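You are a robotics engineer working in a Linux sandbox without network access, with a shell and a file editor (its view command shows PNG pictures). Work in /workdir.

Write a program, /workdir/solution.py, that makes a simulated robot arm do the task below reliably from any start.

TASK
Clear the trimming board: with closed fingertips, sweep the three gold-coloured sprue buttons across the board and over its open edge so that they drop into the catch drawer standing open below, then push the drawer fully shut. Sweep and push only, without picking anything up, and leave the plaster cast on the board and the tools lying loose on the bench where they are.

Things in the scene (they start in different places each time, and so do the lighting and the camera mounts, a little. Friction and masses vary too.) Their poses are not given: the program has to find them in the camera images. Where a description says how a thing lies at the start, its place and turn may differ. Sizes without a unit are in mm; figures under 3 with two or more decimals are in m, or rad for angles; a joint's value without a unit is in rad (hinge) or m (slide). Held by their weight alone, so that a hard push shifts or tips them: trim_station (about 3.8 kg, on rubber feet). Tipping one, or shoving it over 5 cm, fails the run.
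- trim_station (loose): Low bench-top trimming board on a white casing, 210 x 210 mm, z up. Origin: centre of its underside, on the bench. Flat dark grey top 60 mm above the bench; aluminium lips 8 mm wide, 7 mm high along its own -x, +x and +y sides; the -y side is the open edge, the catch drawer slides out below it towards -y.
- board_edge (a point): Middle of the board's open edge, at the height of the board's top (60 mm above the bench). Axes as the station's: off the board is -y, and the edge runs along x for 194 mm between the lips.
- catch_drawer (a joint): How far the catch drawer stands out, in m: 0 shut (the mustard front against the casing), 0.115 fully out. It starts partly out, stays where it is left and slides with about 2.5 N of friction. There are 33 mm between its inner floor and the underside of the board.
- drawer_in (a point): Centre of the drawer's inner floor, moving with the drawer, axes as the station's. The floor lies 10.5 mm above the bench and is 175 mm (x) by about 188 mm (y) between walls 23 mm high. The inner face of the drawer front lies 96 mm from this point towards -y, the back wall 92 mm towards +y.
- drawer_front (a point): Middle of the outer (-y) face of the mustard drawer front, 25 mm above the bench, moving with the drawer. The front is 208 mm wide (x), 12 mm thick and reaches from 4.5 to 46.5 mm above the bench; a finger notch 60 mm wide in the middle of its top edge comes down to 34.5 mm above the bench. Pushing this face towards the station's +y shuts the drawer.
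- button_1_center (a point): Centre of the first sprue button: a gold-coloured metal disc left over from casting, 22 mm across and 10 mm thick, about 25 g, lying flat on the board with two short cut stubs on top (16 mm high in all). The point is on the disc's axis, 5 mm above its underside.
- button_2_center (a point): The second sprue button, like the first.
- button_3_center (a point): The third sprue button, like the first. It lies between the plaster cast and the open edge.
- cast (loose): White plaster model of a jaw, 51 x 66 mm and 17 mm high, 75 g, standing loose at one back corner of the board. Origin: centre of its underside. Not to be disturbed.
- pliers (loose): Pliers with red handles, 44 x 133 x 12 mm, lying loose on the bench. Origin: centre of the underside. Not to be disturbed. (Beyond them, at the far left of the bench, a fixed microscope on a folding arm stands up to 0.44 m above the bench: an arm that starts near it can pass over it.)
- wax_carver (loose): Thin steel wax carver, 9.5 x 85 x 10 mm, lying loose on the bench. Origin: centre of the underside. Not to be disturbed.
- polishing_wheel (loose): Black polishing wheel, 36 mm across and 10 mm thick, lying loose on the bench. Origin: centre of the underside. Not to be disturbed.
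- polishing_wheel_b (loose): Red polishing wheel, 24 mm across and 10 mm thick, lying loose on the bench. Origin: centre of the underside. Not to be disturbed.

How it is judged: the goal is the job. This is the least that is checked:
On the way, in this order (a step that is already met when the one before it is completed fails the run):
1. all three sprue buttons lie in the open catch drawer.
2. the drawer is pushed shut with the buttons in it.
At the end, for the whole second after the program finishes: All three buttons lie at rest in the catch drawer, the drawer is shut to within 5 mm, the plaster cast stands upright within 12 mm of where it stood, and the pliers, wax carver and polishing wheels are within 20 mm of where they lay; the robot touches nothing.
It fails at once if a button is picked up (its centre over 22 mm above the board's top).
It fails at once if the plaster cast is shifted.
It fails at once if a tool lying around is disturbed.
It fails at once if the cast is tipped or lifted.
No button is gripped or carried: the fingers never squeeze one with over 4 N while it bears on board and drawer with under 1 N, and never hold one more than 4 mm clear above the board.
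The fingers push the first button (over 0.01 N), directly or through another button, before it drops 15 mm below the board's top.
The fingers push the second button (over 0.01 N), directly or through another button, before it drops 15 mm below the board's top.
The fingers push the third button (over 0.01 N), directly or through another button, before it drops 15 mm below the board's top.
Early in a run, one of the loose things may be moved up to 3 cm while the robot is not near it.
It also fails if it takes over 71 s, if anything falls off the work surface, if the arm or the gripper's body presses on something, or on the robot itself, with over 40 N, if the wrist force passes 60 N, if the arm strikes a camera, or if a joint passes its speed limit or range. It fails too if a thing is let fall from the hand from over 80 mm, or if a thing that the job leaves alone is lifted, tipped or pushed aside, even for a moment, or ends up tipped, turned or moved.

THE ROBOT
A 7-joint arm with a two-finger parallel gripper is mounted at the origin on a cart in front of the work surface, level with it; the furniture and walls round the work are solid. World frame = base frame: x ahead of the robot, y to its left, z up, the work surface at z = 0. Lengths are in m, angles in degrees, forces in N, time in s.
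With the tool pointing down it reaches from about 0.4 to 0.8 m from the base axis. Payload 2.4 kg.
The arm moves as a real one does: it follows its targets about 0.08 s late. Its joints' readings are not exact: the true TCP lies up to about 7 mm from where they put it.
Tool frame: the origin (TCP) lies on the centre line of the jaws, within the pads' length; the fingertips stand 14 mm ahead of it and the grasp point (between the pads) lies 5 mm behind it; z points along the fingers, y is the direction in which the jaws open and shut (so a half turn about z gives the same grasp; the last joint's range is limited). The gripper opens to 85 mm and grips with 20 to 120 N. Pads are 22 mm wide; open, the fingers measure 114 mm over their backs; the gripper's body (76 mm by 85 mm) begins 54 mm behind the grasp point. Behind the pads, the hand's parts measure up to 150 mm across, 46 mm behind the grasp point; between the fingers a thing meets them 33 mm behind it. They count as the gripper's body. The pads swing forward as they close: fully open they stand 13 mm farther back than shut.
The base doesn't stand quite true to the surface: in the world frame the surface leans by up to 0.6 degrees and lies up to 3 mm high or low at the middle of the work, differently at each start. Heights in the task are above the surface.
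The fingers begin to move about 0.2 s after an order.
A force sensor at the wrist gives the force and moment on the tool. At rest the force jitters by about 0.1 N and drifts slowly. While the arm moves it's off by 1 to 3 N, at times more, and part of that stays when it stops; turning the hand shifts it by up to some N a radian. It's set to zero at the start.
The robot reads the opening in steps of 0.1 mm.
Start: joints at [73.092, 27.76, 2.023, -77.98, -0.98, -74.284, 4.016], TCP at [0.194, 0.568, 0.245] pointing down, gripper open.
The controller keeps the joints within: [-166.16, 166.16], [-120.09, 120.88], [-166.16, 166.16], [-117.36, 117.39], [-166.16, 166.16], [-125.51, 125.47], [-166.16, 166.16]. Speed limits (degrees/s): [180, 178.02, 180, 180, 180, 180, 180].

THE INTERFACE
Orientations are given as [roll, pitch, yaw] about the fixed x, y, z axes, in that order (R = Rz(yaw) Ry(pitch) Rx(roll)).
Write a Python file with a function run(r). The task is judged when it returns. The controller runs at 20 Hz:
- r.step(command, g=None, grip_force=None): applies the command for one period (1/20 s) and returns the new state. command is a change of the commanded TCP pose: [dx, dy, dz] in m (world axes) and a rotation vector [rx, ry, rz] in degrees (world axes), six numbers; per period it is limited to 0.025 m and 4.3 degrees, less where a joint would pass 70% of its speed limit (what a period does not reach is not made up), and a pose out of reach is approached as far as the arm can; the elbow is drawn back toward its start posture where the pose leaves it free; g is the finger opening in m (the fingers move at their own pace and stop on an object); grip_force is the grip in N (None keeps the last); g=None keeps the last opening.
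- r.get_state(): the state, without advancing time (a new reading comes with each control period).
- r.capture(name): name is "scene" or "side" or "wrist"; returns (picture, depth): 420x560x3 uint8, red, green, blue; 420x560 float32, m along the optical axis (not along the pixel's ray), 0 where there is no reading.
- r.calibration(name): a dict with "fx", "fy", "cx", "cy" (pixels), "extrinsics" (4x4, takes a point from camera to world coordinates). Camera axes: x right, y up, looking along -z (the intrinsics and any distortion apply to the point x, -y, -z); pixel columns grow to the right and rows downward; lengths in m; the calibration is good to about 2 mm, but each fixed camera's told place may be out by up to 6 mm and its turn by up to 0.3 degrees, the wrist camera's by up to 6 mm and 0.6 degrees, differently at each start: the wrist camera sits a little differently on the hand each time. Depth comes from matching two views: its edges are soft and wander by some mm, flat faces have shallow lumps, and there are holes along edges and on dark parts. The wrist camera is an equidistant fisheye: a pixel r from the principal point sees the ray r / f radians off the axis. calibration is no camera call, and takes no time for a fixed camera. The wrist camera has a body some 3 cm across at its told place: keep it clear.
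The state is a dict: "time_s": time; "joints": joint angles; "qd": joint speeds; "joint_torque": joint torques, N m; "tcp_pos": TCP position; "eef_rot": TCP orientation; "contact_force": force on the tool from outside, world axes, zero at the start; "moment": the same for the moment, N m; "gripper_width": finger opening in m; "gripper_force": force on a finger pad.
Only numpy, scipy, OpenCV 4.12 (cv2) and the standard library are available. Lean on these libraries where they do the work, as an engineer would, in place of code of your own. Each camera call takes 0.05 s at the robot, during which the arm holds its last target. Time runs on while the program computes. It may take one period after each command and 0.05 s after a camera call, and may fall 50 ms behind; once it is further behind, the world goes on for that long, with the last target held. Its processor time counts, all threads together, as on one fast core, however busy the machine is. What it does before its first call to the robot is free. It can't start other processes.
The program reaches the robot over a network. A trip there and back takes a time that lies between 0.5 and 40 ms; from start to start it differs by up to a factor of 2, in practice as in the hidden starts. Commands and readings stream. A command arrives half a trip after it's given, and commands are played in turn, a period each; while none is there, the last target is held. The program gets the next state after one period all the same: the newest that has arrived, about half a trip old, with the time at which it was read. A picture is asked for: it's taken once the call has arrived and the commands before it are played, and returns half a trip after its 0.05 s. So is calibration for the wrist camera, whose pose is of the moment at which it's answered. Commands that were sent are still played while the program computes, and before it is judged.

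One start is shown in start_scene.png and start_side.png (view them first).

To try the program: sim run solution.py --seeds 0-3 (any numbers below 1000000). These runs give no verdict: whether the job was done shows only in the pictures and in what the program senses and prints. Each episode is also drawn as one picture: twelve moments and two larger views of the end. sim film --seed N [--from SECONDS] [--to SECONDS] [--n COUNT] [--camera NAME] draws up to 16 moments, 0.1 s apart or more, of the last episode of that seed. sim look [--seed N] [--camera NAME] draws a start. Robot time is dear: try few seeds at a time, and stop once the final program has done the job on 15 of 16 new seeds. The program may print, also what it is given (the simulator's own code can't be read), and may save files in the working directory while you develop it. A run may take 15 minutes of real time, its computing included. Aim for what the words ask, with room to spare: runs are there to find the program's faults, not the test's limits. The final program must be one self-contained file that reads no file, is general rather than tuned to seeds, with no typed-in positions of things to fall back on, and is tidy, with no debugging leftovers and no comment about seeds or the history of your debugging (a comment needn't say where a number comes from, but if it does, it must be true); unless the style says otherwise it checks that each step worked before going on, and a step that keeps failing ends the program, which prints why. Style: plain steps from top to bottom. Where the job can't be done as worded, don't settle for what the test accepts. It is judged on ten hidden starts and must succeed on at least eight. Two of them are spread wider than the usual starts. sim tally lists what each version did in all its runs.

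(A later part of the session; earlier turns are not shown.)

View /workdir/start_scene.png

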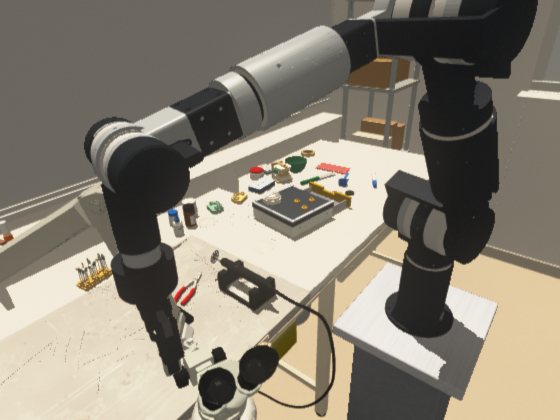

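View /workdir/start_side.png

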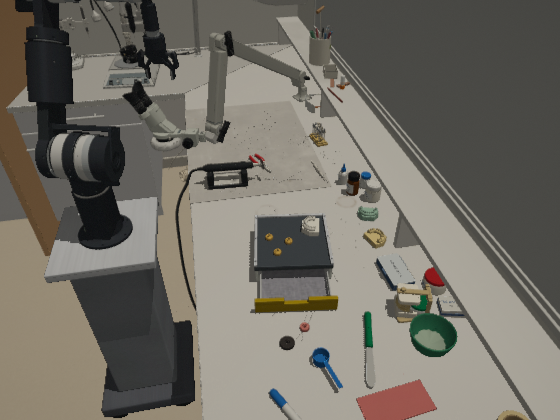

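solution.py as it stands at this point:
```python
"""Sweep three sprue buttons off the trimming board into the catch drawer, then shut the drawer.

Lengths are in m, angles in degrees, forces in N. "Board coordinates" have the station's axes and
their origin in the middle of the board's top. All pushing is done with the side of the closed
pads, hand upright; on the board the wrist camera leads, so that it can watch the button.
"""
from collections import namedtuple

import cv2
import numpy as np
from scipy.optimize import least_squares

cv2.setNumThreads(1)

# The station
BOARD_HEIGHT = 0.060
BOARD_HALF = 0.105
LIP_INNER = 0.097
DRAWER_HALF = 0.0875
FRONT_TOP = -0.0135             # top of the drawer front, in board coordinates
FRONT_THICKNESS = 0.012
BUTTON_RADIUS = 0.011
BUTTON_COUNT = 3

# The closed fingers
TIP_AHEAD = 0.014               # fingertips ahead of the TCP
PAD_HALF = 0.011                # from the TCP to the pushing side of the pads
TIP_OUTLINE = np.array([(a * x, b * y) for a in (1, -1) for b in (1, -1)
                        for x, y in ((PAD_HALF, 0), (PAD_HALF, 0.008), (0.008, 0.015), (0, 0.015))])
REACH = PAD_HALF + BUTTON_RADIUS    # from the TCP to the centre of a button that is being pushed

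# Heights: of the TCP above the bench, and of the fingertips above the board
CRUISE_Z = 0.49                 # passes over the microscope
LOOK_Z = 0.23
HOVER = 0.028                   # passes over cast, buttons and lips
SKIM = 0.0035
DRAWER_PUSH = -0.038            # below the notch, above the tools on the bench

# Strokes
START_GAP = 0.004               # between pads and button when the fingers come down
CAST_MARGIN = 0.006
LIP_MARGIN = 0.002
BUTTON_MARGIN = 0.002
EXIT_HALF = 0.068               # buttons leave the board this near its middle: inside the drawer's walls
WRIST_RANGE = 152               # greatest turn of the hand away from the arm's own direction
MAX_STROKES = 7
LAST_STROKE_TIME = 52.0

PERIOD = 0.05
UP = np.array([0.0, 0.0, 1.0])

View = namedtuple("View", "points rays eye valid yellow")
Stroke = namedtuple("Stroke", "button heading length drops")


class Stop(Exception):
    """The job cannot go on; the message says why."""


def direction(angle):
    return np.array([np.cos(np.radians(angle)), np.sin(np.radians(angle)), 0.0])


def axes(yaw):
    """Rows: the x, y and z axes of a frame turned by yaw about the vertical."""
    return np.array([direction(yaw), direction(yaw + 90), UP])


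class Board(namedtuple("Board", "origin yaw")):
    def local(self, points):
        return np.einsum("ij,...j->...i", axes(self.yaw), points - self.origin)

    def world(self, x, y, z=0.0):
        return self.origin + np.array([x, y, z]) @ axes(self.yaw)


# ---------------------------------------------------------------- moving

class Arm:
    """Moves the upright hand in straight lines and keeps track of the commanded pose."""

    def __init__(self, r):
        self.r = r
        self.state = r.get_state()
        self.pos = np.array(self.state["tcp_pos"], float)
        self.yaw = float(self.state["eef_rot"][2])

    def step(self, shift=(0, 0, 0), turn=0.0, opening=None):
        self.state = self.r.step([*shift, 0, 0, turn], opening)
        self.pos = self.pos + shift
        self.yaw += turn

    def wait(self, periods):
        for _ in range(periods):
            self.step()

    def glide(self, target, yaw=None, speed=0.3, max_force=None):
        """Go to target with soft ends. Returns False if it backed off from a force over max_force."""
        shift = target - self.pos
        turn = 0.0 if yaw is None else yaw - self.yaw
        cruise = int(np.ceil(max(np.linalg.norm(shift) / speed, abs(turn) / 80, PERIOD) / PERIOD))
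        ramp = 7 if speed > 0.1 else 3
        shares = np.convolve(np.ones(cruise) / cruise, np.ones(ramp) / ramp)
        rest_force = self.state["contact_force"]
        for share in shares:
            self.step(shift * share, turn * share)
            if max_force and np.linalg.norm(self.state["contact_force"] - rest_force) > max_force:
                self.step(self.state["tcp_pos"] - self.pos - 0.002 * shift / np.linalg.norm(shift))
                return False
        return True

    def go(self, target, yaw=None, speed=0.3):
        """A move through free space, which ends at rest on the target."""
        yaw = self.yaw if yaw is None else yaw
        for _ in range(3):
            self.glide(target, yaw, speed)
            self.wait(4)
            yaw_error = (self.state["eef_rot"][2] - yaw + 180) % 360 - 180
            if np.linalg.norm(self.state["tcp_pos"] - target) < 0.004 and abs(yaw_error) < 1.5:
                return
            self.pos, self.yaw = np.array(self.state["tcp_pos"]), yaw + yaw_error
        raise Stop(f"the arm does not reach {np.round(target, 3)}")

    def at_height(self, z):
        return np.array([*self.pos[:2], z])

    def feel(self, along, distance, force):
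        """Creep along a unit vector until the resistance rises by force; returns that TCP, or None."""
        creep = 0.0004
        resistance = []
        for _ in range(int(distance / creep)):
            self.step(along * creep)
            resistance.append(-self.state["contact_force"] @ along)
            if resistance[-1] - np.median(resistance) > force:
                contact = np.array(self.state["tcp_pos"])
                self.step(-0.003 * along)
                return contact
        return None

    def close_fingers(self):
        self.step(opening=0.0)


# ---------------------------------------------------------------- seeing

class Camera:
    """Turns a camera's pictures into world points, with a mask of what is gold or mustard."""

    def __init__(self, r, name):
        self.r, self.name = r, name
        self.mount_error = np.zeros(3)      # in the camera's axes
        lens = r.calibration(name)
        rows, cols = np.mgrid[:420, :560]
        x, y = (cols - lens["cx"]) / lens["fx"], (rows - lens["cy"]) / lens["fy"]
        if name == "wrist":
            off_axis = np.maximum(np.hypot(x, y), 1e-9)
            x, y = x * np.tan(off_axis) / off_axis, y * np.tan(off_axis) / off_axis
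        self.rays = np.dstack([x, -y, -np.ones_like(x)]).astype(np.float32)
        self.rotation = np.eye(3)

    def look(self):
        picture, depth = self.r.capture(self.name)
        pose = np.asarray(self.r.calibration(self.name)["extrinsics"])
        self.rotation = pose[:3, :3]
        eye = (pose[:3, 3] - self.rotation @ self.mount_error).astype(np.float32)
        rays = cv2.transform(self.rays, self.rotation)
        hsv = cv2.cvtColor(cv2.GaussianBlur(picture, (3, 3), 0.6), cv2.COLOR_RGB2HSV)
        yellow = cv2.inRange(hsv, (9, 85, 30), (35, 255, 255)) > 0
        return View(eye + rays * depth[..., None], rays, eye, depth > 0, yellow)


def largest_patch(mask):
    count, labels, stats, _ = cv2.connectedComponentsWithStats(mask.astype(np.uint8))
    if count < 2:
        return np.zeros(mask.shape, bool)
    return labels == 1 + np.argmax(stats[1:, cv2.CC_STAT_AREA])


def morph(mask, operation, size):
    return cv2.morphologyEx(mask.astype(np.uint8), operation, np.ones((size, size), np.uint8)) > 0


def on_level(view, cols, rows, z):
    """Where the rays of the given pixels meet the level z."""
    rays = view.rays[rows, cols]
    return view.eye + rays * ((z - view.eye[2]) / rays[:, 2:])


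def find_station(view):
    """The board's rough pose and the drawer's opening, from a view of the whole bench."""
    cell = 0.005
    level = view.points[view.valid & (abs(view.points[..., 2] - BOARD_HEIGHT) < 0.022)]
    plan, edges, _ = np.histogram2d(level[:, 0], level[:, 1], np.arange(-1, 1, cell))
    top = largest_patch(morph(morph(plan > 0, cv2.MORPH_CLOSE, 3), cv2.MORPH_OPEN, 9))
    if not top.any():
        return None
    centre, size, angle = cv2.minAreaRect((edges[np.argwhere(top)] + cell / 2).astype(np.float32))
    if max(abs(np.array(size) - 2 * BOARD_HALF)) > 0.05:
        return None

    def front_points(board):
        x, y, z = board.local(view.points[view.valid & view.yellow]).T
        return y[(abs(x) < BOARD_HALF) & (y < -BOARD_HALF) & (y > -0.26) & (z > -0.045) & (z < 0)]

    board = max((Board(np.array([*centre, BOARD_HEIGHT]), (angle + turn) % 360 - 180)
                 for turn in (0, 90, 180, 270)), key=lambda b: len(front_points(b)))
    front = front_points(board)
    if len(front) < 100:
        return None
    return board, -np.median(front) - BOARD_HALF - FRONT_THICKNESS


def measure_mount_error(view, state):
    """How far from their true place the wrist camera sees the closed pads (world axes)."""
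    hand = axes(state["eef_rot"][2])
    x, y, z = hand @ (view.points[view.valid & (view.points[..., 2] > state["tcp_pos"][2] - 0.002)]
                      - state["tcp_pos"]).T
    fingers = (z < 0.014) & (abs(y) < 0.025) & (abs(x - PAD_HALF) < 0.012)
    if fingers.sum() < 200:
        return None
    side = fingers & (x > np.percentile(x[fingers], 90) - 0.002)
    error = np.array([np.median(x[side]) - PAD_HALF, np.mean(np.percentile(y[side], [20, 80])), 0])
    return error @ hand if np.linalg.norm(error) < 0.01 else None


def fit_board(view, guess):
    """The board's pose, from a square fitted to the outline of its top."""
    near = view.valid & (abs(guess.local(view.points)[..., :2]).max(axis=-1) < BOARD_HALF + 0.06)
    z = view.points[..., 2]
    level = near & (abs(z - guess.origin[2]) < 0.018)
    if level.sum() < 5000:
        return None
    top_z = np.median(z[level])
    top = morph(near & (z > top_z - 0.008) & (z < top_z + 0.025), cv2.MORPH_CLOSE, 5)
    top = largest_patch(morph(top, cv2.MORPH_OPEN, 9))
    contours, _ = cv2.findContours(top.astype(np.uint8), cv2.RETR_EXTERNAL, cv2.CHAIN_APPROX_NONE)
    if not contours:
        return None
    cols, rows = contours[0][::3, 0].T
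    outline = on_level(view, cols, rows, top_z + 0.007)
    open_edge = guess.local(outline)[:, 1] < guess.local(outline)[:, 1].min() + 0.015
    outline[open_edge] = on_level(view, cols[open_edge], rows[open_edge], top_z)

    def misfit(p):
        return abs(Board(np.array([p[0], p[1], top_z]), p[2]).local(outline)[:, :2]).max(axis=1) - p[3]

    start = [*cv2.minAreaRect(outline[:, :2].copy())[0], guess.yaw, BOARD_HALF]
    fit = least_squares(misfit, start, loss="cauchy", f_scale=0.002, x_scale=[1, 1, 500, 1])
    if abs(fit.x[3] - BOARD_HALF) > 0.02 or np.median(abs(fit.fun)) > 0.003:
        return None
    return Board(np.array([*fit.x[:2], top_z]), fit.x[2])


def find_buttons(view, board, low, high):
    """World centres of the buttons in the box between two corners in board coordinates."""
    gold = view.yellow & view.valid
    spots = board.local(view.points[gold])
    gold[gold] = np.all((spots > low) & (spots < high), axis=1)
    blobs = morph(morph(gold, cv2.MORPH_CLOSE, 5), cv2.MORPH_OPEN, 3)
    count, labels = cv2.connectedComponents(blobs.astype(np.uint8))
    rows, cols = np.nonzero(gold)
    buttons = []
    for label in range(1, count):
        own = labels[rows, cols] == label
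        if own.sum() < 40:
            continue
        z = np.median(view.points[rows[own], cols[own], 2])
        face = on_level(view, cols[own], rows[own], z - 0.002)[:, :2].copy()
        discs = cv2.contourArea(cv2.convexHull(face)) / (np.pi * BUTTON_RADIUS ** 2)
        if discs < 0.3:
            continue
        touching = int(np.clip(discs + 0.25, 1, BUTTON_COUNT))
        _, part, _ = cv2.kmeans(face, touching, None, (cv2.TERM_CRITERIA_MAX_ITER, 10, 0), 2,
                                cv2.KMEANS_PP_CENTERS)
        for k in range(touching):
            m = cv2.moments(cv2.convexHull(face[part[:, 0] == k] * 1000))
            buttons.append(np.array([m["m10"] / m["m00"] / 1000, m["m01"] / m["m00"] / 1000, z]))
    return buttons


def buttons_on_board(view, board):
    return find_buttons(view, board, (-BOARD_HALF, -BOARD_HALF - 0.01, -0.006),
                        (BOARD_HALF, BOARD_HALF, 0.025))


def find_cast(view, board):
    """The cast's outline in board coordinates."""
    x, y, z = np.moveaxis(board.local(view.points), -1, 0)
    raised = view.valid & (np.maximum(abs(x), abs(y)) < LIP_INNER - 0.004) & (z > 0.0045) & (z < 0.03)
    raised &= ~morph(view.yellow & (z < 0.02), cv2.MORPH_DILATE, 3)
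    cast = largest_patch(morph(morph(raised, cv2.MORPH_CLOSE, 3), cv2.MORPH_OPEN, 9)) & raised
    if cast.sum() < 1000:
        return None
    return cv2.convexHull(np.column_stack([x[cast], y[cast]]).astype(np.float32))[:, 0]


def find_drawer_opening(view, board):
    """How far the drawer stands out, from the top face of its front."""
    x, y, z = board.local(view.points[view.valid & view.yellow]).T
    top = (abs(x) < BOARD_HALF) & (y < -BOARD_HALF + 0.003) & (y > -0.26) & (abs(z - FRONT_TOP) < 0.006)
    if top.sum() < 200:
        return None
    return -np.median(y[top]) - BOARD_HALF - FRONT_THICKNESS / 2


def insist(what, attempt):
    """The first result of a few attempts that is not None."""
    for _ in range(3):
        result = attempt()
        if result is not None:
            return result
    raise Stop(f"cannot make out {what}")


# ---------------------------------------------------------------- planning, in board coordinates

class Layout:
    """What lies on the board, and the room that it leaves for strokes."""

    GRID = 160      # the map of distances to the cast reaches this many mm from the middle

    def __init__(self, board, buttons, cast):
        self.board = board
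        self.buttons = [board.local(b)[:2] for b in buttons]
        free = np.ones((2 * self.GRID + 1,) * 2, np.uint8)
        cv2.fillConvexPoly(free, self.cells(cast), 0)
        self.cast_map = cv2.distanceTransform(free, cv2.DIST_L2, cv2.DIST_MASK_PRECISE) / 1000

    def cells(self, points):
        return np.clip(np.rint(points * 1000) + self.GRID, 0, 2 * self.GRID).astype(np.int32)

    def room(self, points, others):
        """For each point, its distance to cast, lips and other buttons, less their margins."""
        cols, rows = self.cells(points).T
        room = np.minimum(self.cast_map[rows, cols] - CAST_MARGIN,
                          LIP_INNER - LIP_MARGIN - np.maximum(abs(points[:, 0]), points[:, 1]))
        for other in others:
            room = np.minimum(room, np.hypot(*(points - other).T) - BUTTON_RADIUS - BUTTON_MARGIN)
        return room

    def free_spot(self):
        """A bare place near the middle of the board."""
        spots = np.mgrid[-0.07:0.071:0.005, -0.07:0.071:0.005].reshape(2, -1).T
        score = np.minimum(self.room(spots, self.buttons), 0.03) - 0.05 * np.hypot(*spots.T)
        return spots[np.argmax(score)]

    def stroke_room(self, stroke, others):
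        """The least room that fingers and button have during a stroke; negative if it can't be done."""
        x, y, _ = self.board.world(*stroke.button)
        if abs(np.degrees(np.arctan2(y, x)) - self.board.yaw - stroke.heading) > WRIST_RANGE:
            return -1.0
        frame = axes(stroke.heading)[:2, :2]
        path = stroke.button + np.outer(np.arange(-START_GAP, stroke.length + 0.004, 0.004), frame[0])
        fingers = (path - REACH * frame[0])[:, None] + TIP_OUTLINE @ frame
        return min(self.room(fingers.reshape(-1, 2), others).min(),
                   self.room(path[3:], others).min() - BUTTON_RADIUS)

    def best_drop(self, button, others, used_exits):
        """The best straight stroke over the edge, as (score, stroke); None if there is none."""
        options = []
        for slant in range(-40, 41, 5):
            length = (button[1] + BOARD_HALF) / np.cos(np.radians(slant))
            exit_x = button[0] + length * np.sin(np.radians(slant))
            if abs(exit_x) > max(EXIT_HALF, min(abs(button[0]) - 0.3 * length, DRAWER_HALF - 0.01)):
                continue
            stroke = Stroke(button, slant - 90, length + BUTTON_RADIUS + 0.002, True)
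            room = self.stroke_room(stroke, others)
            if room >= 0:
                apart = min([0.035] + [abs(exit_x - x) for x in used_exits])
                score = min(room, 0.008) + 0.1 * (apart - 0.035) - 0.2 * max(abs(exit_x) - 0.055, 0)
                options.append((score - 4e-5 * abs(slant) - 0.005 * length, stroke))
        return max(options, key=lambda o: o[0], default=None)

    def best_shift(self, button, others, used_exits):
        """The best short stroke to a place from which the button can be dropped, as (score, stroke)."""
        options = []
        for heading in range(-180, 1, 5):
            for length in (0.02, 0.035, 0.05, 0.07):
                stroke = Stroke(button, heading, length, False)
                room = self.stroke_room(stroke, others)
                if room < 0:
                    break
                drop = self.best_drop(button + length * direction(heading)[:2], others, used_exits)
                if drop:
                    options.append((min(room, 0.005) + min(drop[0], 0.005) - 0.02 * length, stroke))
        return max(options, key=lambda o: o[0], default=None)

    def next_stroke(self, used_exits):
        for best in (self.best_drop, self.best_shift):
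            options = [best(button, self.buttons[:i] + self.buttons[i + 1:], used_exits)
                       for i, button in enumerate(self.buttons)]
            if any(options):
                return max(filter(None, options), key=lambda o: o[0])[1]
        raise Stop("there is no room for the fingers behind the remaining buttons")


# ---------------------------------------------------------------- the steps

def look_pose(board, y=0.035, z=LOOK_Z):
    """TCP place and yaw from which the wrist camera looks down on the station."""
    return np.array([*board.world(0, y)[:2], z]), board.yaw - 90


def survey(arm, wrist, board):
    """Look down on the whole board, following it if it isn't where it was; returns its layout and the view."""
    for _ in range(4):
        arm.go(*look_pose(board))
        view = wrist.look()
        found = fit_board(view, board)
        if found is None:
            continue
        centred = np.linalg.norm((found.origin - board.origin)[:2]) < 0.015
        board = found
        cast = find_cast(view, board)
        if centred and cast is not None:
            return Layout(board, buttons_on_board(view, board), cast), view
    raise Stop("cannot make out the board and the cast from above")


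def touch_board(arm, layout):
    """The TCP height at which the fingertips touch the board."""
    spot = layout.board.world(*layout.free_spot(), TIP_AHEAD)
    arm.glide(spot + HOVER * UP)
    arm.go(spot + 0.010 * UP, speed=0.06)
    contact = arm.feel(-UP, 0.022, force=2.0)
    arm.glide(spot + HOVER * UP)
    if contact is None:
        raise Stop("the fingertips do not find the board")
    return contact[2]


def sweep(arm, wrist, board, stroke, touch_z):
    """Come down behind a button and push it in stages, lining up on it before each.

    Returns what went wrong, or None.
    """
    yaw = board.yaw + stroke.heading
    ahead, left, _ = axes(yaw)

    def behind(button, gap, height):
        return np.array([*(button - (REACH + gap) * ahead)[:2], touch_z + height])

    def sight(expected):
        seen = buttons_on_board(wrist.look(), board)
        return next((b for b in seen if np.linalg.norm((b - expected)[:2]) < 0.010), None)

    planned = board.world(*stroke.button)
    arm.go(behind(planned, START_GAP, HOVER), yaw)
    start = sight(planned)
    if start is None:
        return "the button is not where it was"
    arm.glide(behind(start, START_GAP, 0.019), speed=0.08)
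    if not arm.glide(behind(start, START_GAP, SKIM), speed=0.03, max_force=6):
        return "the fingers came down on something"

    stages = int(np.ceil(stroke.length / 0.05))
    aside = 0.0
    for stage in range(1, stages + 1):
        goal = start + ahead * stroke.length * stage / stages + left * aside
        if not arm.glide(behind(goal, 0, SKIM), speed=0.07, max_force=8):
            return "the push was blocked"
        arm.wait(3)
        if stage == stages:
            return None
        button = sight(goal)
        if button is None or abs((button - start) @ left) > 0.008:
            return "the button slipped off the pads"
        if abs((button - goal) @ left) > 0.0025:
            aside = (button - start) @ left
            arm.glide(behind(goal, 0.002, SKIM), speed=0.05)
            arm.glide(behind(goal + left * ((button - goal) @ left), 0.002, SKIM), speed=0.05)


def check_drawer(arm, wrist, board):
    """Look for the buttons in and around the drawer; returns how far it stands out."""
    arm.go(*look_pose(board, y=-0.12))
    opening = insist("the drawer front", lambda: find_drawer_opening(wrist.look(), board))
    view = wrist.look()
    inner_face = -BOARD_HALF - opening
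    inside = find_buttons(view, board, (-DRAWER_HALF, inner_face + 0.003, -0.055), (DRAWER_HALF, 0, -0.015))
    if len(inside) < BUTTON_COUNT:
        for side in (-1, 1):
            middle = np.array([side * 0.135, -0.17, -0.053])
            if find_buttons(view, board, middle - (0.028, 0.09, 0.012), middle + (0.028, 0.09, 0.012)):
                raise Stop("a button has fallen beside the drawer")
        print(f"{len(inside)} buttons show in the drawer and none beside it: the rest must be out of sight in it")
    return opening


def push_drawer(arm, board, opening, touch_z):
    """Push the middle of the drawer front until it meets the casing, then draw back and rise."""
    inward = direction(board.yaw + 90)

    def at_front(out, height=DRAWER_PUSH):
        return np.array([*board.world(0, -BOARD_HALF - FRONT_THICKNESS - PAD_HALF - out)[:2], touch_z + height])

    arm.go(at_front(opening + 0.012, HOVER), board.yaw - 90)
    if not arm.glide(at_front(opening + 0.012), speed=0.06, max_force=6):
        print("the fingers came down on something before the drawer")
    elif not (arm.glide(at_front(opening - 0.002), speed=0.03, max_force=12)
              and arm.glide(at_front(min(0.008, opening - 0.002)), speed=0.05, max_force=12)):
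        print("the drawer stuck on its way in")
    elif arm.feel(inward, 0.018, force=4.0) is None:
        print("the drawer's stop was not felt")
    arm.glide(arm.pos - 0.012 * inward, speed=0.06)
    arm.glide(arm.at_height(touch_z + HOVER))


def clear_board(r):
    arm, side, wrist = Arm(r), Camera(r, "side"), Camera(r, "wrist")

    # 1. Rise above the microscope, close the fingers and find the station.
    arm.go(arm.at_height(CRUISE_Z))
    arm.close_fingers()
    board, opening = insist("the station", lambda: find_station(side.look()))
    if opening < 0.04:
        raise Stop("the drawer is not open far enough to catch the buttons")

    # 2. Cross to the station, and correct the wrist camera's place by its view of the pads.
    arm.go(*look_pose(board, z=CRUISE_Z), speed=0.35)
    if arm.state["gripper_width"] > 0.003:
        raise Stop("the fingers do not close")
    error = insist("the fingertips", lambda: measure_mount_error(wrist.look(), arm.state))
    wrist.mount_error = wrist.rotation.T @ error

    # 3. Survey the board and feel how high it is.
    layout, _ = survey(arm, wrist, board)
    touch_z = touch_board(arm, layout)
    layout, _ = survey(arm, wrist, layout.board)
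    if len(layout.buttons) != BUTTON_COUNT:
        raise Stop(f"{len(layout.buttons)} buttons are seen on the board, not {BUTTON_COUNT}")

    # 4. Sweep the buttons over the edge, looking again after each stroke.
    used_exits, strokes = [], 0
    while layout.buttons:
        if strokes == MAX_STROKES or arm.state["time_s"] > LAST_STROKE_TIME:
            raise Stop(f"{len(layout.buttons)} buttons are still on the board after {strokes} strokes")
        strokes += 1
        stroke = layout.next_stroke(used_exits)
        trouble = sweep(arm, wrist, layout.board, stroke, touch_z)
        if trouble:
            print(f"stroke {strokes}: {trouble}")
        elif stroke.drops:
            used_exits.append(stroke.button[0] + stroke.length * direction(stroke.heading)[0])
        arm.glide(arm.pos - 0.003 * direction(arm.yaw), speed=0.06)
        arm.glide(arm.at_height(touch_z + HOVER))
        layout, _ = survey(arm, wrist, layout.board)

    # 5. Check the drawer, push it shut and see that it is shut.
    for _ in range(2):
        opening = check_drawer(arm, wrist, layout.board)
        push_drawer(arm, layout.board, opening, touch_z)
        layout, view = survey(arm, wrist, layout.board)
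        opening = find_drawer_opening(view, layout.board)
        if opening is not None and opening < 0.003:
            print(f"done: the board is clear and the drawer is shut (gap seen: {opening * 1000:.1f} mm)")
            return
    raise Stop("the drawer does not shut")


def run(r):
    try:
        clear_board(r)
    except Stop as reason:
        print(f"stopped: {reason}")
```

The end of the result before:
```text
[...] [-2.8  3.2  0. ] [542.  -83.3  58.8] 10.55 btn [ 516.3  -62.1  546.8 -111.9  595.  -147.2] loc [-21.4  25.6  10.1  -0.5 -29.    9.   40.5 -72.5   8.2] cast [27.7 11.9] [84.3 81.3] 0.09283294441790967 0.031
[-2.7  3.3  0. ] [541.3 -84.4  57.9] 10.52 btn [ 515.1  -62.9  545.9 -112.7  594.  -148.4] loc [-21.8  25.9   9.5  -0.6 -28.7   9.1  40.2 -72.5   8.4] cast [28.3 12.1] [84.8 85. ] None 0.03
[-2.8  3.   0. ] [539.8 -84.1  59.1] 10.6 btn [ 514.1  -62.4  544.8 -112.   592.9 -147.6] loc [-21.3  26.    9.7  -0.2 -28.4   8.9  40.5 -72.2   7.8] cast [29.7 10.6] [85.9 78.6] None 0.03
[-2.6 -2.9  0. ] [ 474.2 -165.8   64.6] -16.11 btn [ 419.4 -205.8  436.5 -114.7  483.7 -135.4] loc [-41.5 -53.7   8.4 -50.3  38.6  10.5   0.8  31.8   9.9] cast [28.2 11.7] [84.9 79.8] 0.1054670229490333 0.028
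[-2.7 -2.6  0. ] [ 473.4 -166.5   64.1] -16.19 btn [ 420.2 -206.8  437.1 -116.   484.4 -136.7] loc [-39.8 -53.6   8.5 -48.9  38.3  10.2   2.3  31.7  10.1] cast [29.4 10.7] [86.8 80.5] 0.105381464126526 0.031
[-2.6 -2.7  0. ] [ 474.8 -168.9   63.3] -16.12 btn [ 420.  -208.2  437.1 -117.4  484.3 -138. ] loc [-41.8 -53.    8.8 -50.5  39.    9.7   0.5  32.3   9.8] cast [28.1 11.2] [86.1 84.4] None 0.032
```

```bash
cd /workdir; cat > t2.py <<'E'
import time,numpy as np, solution as S, cv2, collections
np.set_printoptions(precision=0,suppress=True,linewidth=200)
rng=np.random.default_rng(0);ca0=np.load('d/cast.npy');C=collections.Counter();T=0
for it in range(300):
    ca=(ca0+rng.uniform(-.006,.004,2)).astype(np.float32);B=[]
    while len(B)<3:
        p=rng.uniform([-.075,-.08],[.075,.072])
        if cv2.pointPolygonTest(ca,tuple(map(float,p)),True)<-.022 and all(np.linalg.norm(p-q)>.035 for q in B):B.append(p)
    bd=S.Board(np.array([rng.uniform(.45,.58),rng.uniform(-.2,-.05),.06]),rng.uniform(-22,22));B0=np.array(B)*1000;ex=[];n=0
    try:
        while B and n<8:
            t=time.time();L=S.Layout(bd,[bd.world(*b) for b in B],ca);s=L.next_stroke(ex);T=max(T,time.time()-t);n+=1
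            i=np.argmin([np.linalg.norm(b-s.button) for b in B]);e=s.button+s.length*S.direction(s.heading)[:2]
            if s.drops:B.pop(i);ex.append(e[0])
            else:B[i]=e
        C[n]+=1
    except S.Stop: C['fail']+=1;print(np.array(B).ravel()*1000,round(bd.yaw))
print(C,T)
E
python3 t2.py
```

```text
[ 7. 62.] 10
[ 64. -13.] -2
[ 74. -32.] 20
[-62.  69.] -13
[-4. 59.] -15
[-11.  69.] -3
[ 75. -27.] 11
[13. 66.] -15
[ 65. -21.] 13
[ 60. -12.] -10
[-12.  66.] -21
[-10.  69.] -21
[ 72. -16.] -20
[ 66. -27.] -13
[ 63. -29.] 4
[-61.  68.] -5
[-64. -27. -69.   8.] 1
[-69.  69.] 19
Traceback (most recent call last):
  File "/workdir/t2.py", line 12, in <module>
    t=time.time();L=S.Layout(bd,[bd.world(*b) for b in B],ca);s=L.next_stroke(ex);T=max(T,time.time()-t);n+=1
                                                                ~~~~~~~~~~~~~^^^^
  File "/workdir/solution.py", line 390, in next_stroke
    options = [best(button, self.buttons[:i] + self.buttons[i + 1:], used_exits)
               ~~~~^^^^^^^^^^^^^^^^^^^^^^^^^^^^^^^^^^^^^^^^^^^^^^^^^^^^^^^^^^^^^
  File "/workdir/solution.py", line 383, in best_shift
    drop = self.best_drop(button + length * direction(heading)[:2], others, used_exits)
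  File "/workdir/solution.py", line 367, in best_drop
    room = self.stroke_room(stroke, others)
  File "/workdir/solution.py", line 356, in stroke_room
    self.room(path[3:], others).min() - BUTTON_RADIUS)
    ~~~~~~~~~~~~~~~~~~~~~~~~~~~~~~~^^
ValueError: zero-size array to reduction operation minimum which has no identity
```

```bash
cd /workdir; (sed '/^def run/,$d' solution.py; cat <<'E'
def run(r):
    v=Camera(r,'side').look();b,o=find_station(v)
    g=v.yellow&v.valid;L=b.local(v.points);g&=(abs(L[...,:2]).max(-1)<.1)&(L[...,2]>-.012)
    n,l,st,_=cv2.connectedComponentsWithStats(g.astype(np.uint8))
    top=v.valid&(abs(L[...,:2]).max(-1)<.13)&(L[...,2]>-.012)
    print('R',np.round(b.origin[:2]*1000),round(b.yaw),round(o*1000),sorted(np.round(np.median(L[l==k],0)[:2]*1000).astype(int).tolist() for k in range(1,n) if st[k,4]>12))
E
) > p2.py; sim run p2.py --seeds 10-39 | grep -E "^    |rror" 
```

```text
    R [ 586. -141.] -12 108 [[-63, 23], [-27, -45], [52, -63]]
    R [ 432. -175.] -16 100 [[-49, -67], [-18, 38], [50, -39]]
    R [547. -48.] -8 100 [[-34, 7], [-28, -53], [4, -92]]
    R [533. -46.] -11 89 [[-41, 19], [-6, -73], [59, -75]]
    R [ 526. -221.] 5 106 [[-59, -9], [-31, 36], [26, -56]]
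    R [593. -91.] -11 101 [[-47, 25], [-26, -37], [36, -69]]
    R [582. -46.] -6 106 [[-40, 56], [-13, -75], [56, -63]]
    R [ 468. -194.] -6 93 [[-58, 28], [-20, -29], [52, -63]]
    R [ 485. -128.] -7 116 [[-45, -12], [-20, 39], [55, -86]]
    R [ 570. -151.] -15 99 [[-50, -14], [3, -55], [55, -60]]
    R [ 510. -123.] 0 96 [[-46, -81], [-1, -12], [34, -70]]
    R [634. -62.] -13 107 [[-17, 28], [-8, -73], [48, -34]]
    R [498. -93.] 0 105 [[-55, -1], [-19, 44], [41, -84]]
    R [ 566. -121.] -13 109 [[-22, -71], [-20, 33], [31, -70]]
    R [ 634. -114.] -2 110 [[-45, -85], [-22, -41], [48, -53]]
    R [525. -73.] -7 89 [[-63, 1], [-12, 34], [-1, -65]]
    R [ 522. -187.] 0 109 [[-35, 52], [-25, -38], [2, -84]]
    R [538. -48.] -8 115 [[-14, -30], [0, -80], [66, -47]]
    R [ 604. -119.] -16 94 [[-47, -77], [-21, 45], [-16, -22]]
    R [636. -87.] -10 90 [[-58, -5], [-12, 20], [-9, -52]]
    R [ 510. -188.] 0 111 [[-39, 30], [-31, -55], [20, -59]]
    R [ 530. -135.] 0 103 [[-61, -14], [-14, 19], [27, -69]]
    R [490. -81.] -5 109 [[-31, -26], [-31, 31], [41, -48]]
    R [608. -41.] -9 104 [[-42, -6], [-38, 54], [35, -36]]
    R [507. -32.] 0 105 [[-44, 30], [-36, -78], [-17, -21]]
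    R [ 521. -182.] 8 96 [[-54, 12], [-53, -89], [2, -63]]
    R [535. -58.] -5 109 [[-58, -26], [-33, -71], [-6, 2]]
    R [ 523. -189.] 3 96 [[-44, 25], [-41, -57], [20, -35]]
    R [ 510. -160.] 0 117 [[-45, 18], [-35, -73], [35, -68]]
    R [ 479. -182.] -9 105 [[-49, -38], [-29, 26], [43, -28]]
```

```bash
cd /workdir; python3 - <<'E'
s=open('solution.py').read()
a=s.index('    def best_drop(');b=s.index('# ---------------------------------------------------------------- the steps')
s=s[:a]+'''    def best_drop(self, button, others, used_exits):
        """The best straight stroke over the edge: roomy, short, and ending away from earlier buttons."""
        options = [Option(-np.inf, -np.inf, None)]
        for slant in range(-40, 41, 5):
            length = (button[1] + BOARD_HALF) / np.cos(np.radians(slant))
            exit_x = button[0] + length * np.sin(np.radians(slant))
            if abs(exit_x) > EXIT_HALF:
                continue
            stroke = Stroke(button, slant - 90, length + BUTTON_RADIUS + 0.002, True)
            room = self.stroke_room(stroke, others)
            apart = min([0.035] + [abs(exit_x - x) for x in used_exits])
            cost = 0.1 * (0.035 - apart) + 0.2 * max(abs(exit_x) - 0.055, 0) + 4e-5 * abs(slant) + 0.005 * length
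            options.append(Option(min(room, 0.008) + 10 * min(room, 0) - cost, room, stroke))
        return max(options, key=lambda o: o.score)

    def shifts(self, button, others, used_exits):
        """Short strokes that leave the button better placed for dropping."""
        present = self.best_drop(button, others, used_exits)
        for heading in range(-180, 1, 5):
            for length in (0.012, 0.024, 0.04, 0.06):
                stroke = Stroke(button, heading, length, False)
                room = self.stroke_room(stroke, others)
                end = button + length * direction(heading)[:2]
                if room < -SQUEEZE or end[1] < 2 * BUTTON_RADIUS - BOARD_HALF:
                    break
                drop = self.best_drop(end, others, used_exits)
                if drop.room > present.room + 0.002:
                    score = min(room, 0.005) + 10 * min(room, 0) + min(drop.score, 0.004) - 0.02 * length
                    yield Option(score, room, stroke)

    def next_stroke(self, used_exits):
        """A stroke over the edge if there is room for one, else a shift that makes room."""
        cases = [(button, self.buttons[:i] + self.buttons[i + 1:], used_exits)
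                 for i, button in enumerate(self.buttons)]
        drops = [self.best_drop(*case) for case in cases]
        options = [drop for drop in drops if drop.room >= 0]
        if not options:
            options = [drop for drop in drops if drop.room >= -SQUEEZE]
            options += [shift for case in cases for shift in self.shifts(*case)]
        if not options:
            raise Stop("there is no room for the fingers behind the remaining buttons")
        return max(options, key=lambda o: o.score).stroke


'''+s[b:]
s=s.replace('''EXIT_HALF = 0.068 ''','''SQUEEZE = 0.002                 # how much of the margins may be given up where nothing else works
EXIT_HALF = 0.072 ''')
s=s.replace('''length drops")
''','''length drops")
Option = namedtuple("Option", "score room stroke")
''')
s=s.replace("self.room(path[3:], others)","self.room(path[2:], others)")
open('solution.py','w').write(s)
E
sed -i 's/\[-.075,-.08\],\[.075,.072\]/[-.07,-.085],[.07,.07]/' t2.py; python3 t2.py
cat > mk.sh <<'E'
(sed '/^def run/,$d' solution.py; cat dbg_tail.py) > dbg.py
E
cat > dbg_tail.py <<'E'
def run(r):
    import pickle
    log=[];T=lambda:round(r.get_state()['time_s'],1)
    cap=r.capture;G=globals()
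    def wrap(name,fmt,holder=None):
        f=getattr(holder,name) if holder else G[name]
        def g(*a,**k):
            o=f(*a,**k);m=fmt(o,*a)
            if m is not None:print(T(),name,m)
            return o
        setattr(holder,name,g) if holder else G.__setitem__(name,g)
    mm=lambda x:np.round(np.array(x,float)*1000,1).tolist()
    wrap('measure_mount_error',lambda o,v,s:mm(axes(s['eef_rot'][2])@o))
    wrap('survey',lambda o,*a:(mm(o[0].board.origin),round(float(o[0].board.yaw),1),mm(o[0].buttons)))
    wrap('touch_board',lambda o,a,l:mm(o-TIP_AHEAD))
    wrap('next_stroke',lambda o,l,e:(mm(o.button),o.heading,mm(o.length),o.drops),Layout)
    def rel(o,v,b):
        s=r.get_state()
        if s['tcp_pos'][2]<.15:
            q=[axes(s['eef_rot'][2])@(x-s['tcp_pos']) for x in o]
            return (mm(min(q,key=np.linalg.norm)) if q else 'none'),np.round(s['contact_force'],1).tolist(),round(s['joints'][6])
    wrap('buttons_on_board',rel)
    wrap('find_buttons',lambda o,v,b,lo,hi:mm([b.local(x) for x in o]) if hi[2]<0 else None)
    wrap('find_drawer_opening',lambda o,*a:mm(o) if o is not None else 'none')
    wrap('feel',lambda o,a,*k:(mm(o) if o is not None else 'none',np.round(a.state['contact_force'],1).tolist()),Arm)
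    class W:
        def __getattr__(s,n):return getattr(r,n)
        def capture(s,n):
            c=cap(n)
            if n=='wrist':log.append((c,r.get_state()))
            return c
    try: clear_board(W())
    except Stop as e: print('stopped',e)
    tag='%d'%(log[0][1]['tcp_pos'][0]*1e4);print('tag',tag)
    pickle.dump(log,open('d/log_%s.pkl'%tag,'wb'))
E
sh mk.sh; sim run dbg.py --seeds 21-22
```

```text
[ 60. -17.] -2
[ 0. 62.] -3
[12. 64.] -15
[ 61. -17.] -14
[ 68. -19.] 19
[-75.  62.] 19
[-63.  69.] -9
[ 3. 64.] -7
[-80.  62.] 17
[ 4. 63.] -3
[ 5. 65.] -13
[-76.  61.] 7
[ 67. -15.] -4
[ 62. -14.] -10
[15. 62.] -2
[ 69. -25.] 9
[-69.  68.] -11
[-64.  64.] -16
[15. 66.] 17
[56. -7.] -12
[ 70. -29.] 0
Counter({3: 188, 4: 74, 'fail': 21, 5: 15, 6: 2}) 0.25527334213256836
seed 21: ran (40.18 s, 0.1 s of it while the program computed)
  peaks (forces smoothed over 0.04 s; joint_speed as a share of its limit): {'wrist_N': 8.46, 'joint_speed': 0.37}
  printed:
    4.3 measure_mount_error [0.7, -1.5, 0.0]
    5.8 survey ([636.6, -66.9, 61.7], -14.1, [[-6.3, -66.2], [47.5, -22.1], [-18.9, 33.3]])
    8.9 feel ([640.4, -72.7, 73.8], [-3.1, 0.6, 8.7])
    9.3 touch_board 59.8
    10.4 survey ([636.7, -66.6, 61.9], -14.1, [[-6.6, -66.3], [47.4, -22.2], [-19.3, 33.4]])
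    10.4 next_stroke ([-6.6, -66.3], -90, 51.7, True)
    11.5 buttons_on_board ([27.6, 1.5, -30.0], [-0.4, -0.3, -0.0], 98)
    13.2 buttons_on_board ([24.4, 0.3, -6.3], [-0.4, -0.3, 0.1], 95)
    15.7 survey ([636.5, -67.1, 61.9], -14.1, [[47.3, -22.3], [-19.1, 33.3]])
    15.7 next_stroke ([-19.1, 33.3], -100, 153.5, True)
    16.7 buttons_on_board ([26.3, 1.0, -30.5], [-0.6, -0.5, 0.3], 117)
    18.6 buttons_on_board ([24.3, 0.6, -6.9], [-0.4, -0.4, 0.1], 114)
    19.5 buttons_on_board ([24.3, 0.6, -6.4], [-0.2, -0.2, 0.2], 110)
    20.4 buttons_on_board ([24.4, 0.6, -6.1], [-0.4, -0.4, -0.1], 107)
    23.0 survey ([636.2, -67.6, 61.7], -14.1, [[47.3, -22.1]])
    23.0 next_stroke ([47.3, -22.1], -100, 97.2, True)
    24.2 buttons_on_board ([26.5, 1.9, -30.6], [-0.7, -0.3, 0.3], 113)
    26.2 buttons_on_board ([24.4, 0.2, -7.0], [-0.5, -0.3, 0.2], 108)
    29.0 survey ([636.2, -67.9, 61.7], -14.2, [])
    30.1 find_drawer_opening 99.9
    30.2 find_buttons [[26.7, -115.1, -39.7], [-0.0, -115.1, -39.5], [-53.2, -108.9, -38.5]]
    36.6 feel ([605.4, -189.6, 36.1], [-3.3, -7.7, -2.6])
    38.8 survey ([636.3, -67.5, 61.8], -14.0, [])
    38.8 find_drawer_opening -0.8
    done: the board is clear and the drawer is shut (gap seen: -0.8 mm)
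    tag 6414
seed 22: ran (40.66 s, 0.05 s of it while the program computed)
  peaks (forces smoothed over 0.04 s; joint_speed as a share of its limit): {'wrist_N': 13.62, 'joint_speed': 0.29}
  printed:
    4.2 measure_mount_error [-3.2, -1.5, 0.0]
    5.7 survey ([496.6, -96.3, 57.3], 2.3, [[43.5, -76.7], [-49.8, 9.7], [-12.0, 56.0]])
    8.5 feel ([496.7, -96.3, 72.0], [-3.3, 2.5, 14.4])
    8.9 touch_board 58.0
    10.0 survey ([496.3, -96.5, 57.2], 2.4, [[43.4, -76.3], [-49.7, 10.0], [-11.8, 56.1]])
    10.0 next_stroke ([43.4, -76.3], -90, 41.7, True)
    11.1 buttons_on_board ([28.1, 0.7, -33.4], [0.5, 0.7, 0.0], 74)
    14.8 survey ([496.2, -96.5, 56.8], 2.4, [[-49.9, 10.0], [-12.0, 55.9]])
    14.8 next_stroke ([-49.9, 10.0], -90, 128.0, True)
    15.9 buttons_on_board ([26.1, 1.3, -32.8], [0.2, 0.3, 0.2], 82)
    17.9 buttons_on_board ([24.3, 0.8, -9.3], [0.2, 0.5, 0.1], 75)
    18.9 buttons_on_board ([24.2, 0.9, -9.2], [0.3, 0.4, -0.1], 70)
    21.7 survey ([496.2, -96.5, 57.2], 2.4, [[-11.6, 56.1]])
    21.7 next_stroke ([-11.6, 56.1], -90, 174.1, True)
    22.8 buttons_on_board ([26.4, 0.9, -33.3], [0.3, 0.4, 0.1], 89)
    24.8 buttons_on_board ([24.2, 0.3, -9.7], [0.3, 0.5, 0.2], 82)
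    25.8 buttons_on_board ([24.2, 0.3, -9.6], [0.4, 0.5, 0.0], 77)
    26.8 buttons_on_board ([24.2, 0.4, -9.5], [0.4, 0.4, 0.2], 72)
    29.6 survey ([496.1, -96.4, 56.8], 2.3, [])
    30.7 find_drawer_opening 95.4
    30.8 find_buttons [[44.2, -127.4, -35.5], [-19.0, -110.5, -38.8], [-41.2, -115.5, -38.8]]
    37.1 feel ([501.3, -222.5, 34.2], [2.8, -7.3, -3.4])
    39.3 survey ([496.1, -97.6, 56.9], 2.3, [])
    39.3 find_drawer_opening -1.0
    done: the board is clear and the drawer is shut (gap seen: -1.0 mm)
    tag 4952
seed 21 drawn, picture: /workdir/pics/film_37_21.png
seed 22 drawn, picture: /workdir/pics/film_37_22.png
2 run
```

View /workdir/pics/film_37_21.png

```bash
cd /workdir; cat > sheet.py <<'E'
import sys,pickle,cv2,numpy as np
L=pickle.load(open(f'd/log_{sys.argv[1]}.pkl','rb'));a=[]
for (im,d),s in L:
    q=cv2.resize(im[...,::-1],(420,315));cv2.putText(q,'%.1f'%s['time_s'],(5,20),0,.7,(0,0,255),2);a.append(q)
while len(a)%4:a.append(a[0]*0)
cv2.imwrite('m.png',np.vstack([np.hstack(a[i:i+4]) for i in range(0,len(a),4)]))
E
python3 sheet.py 6414
```

View /workdir/m.png

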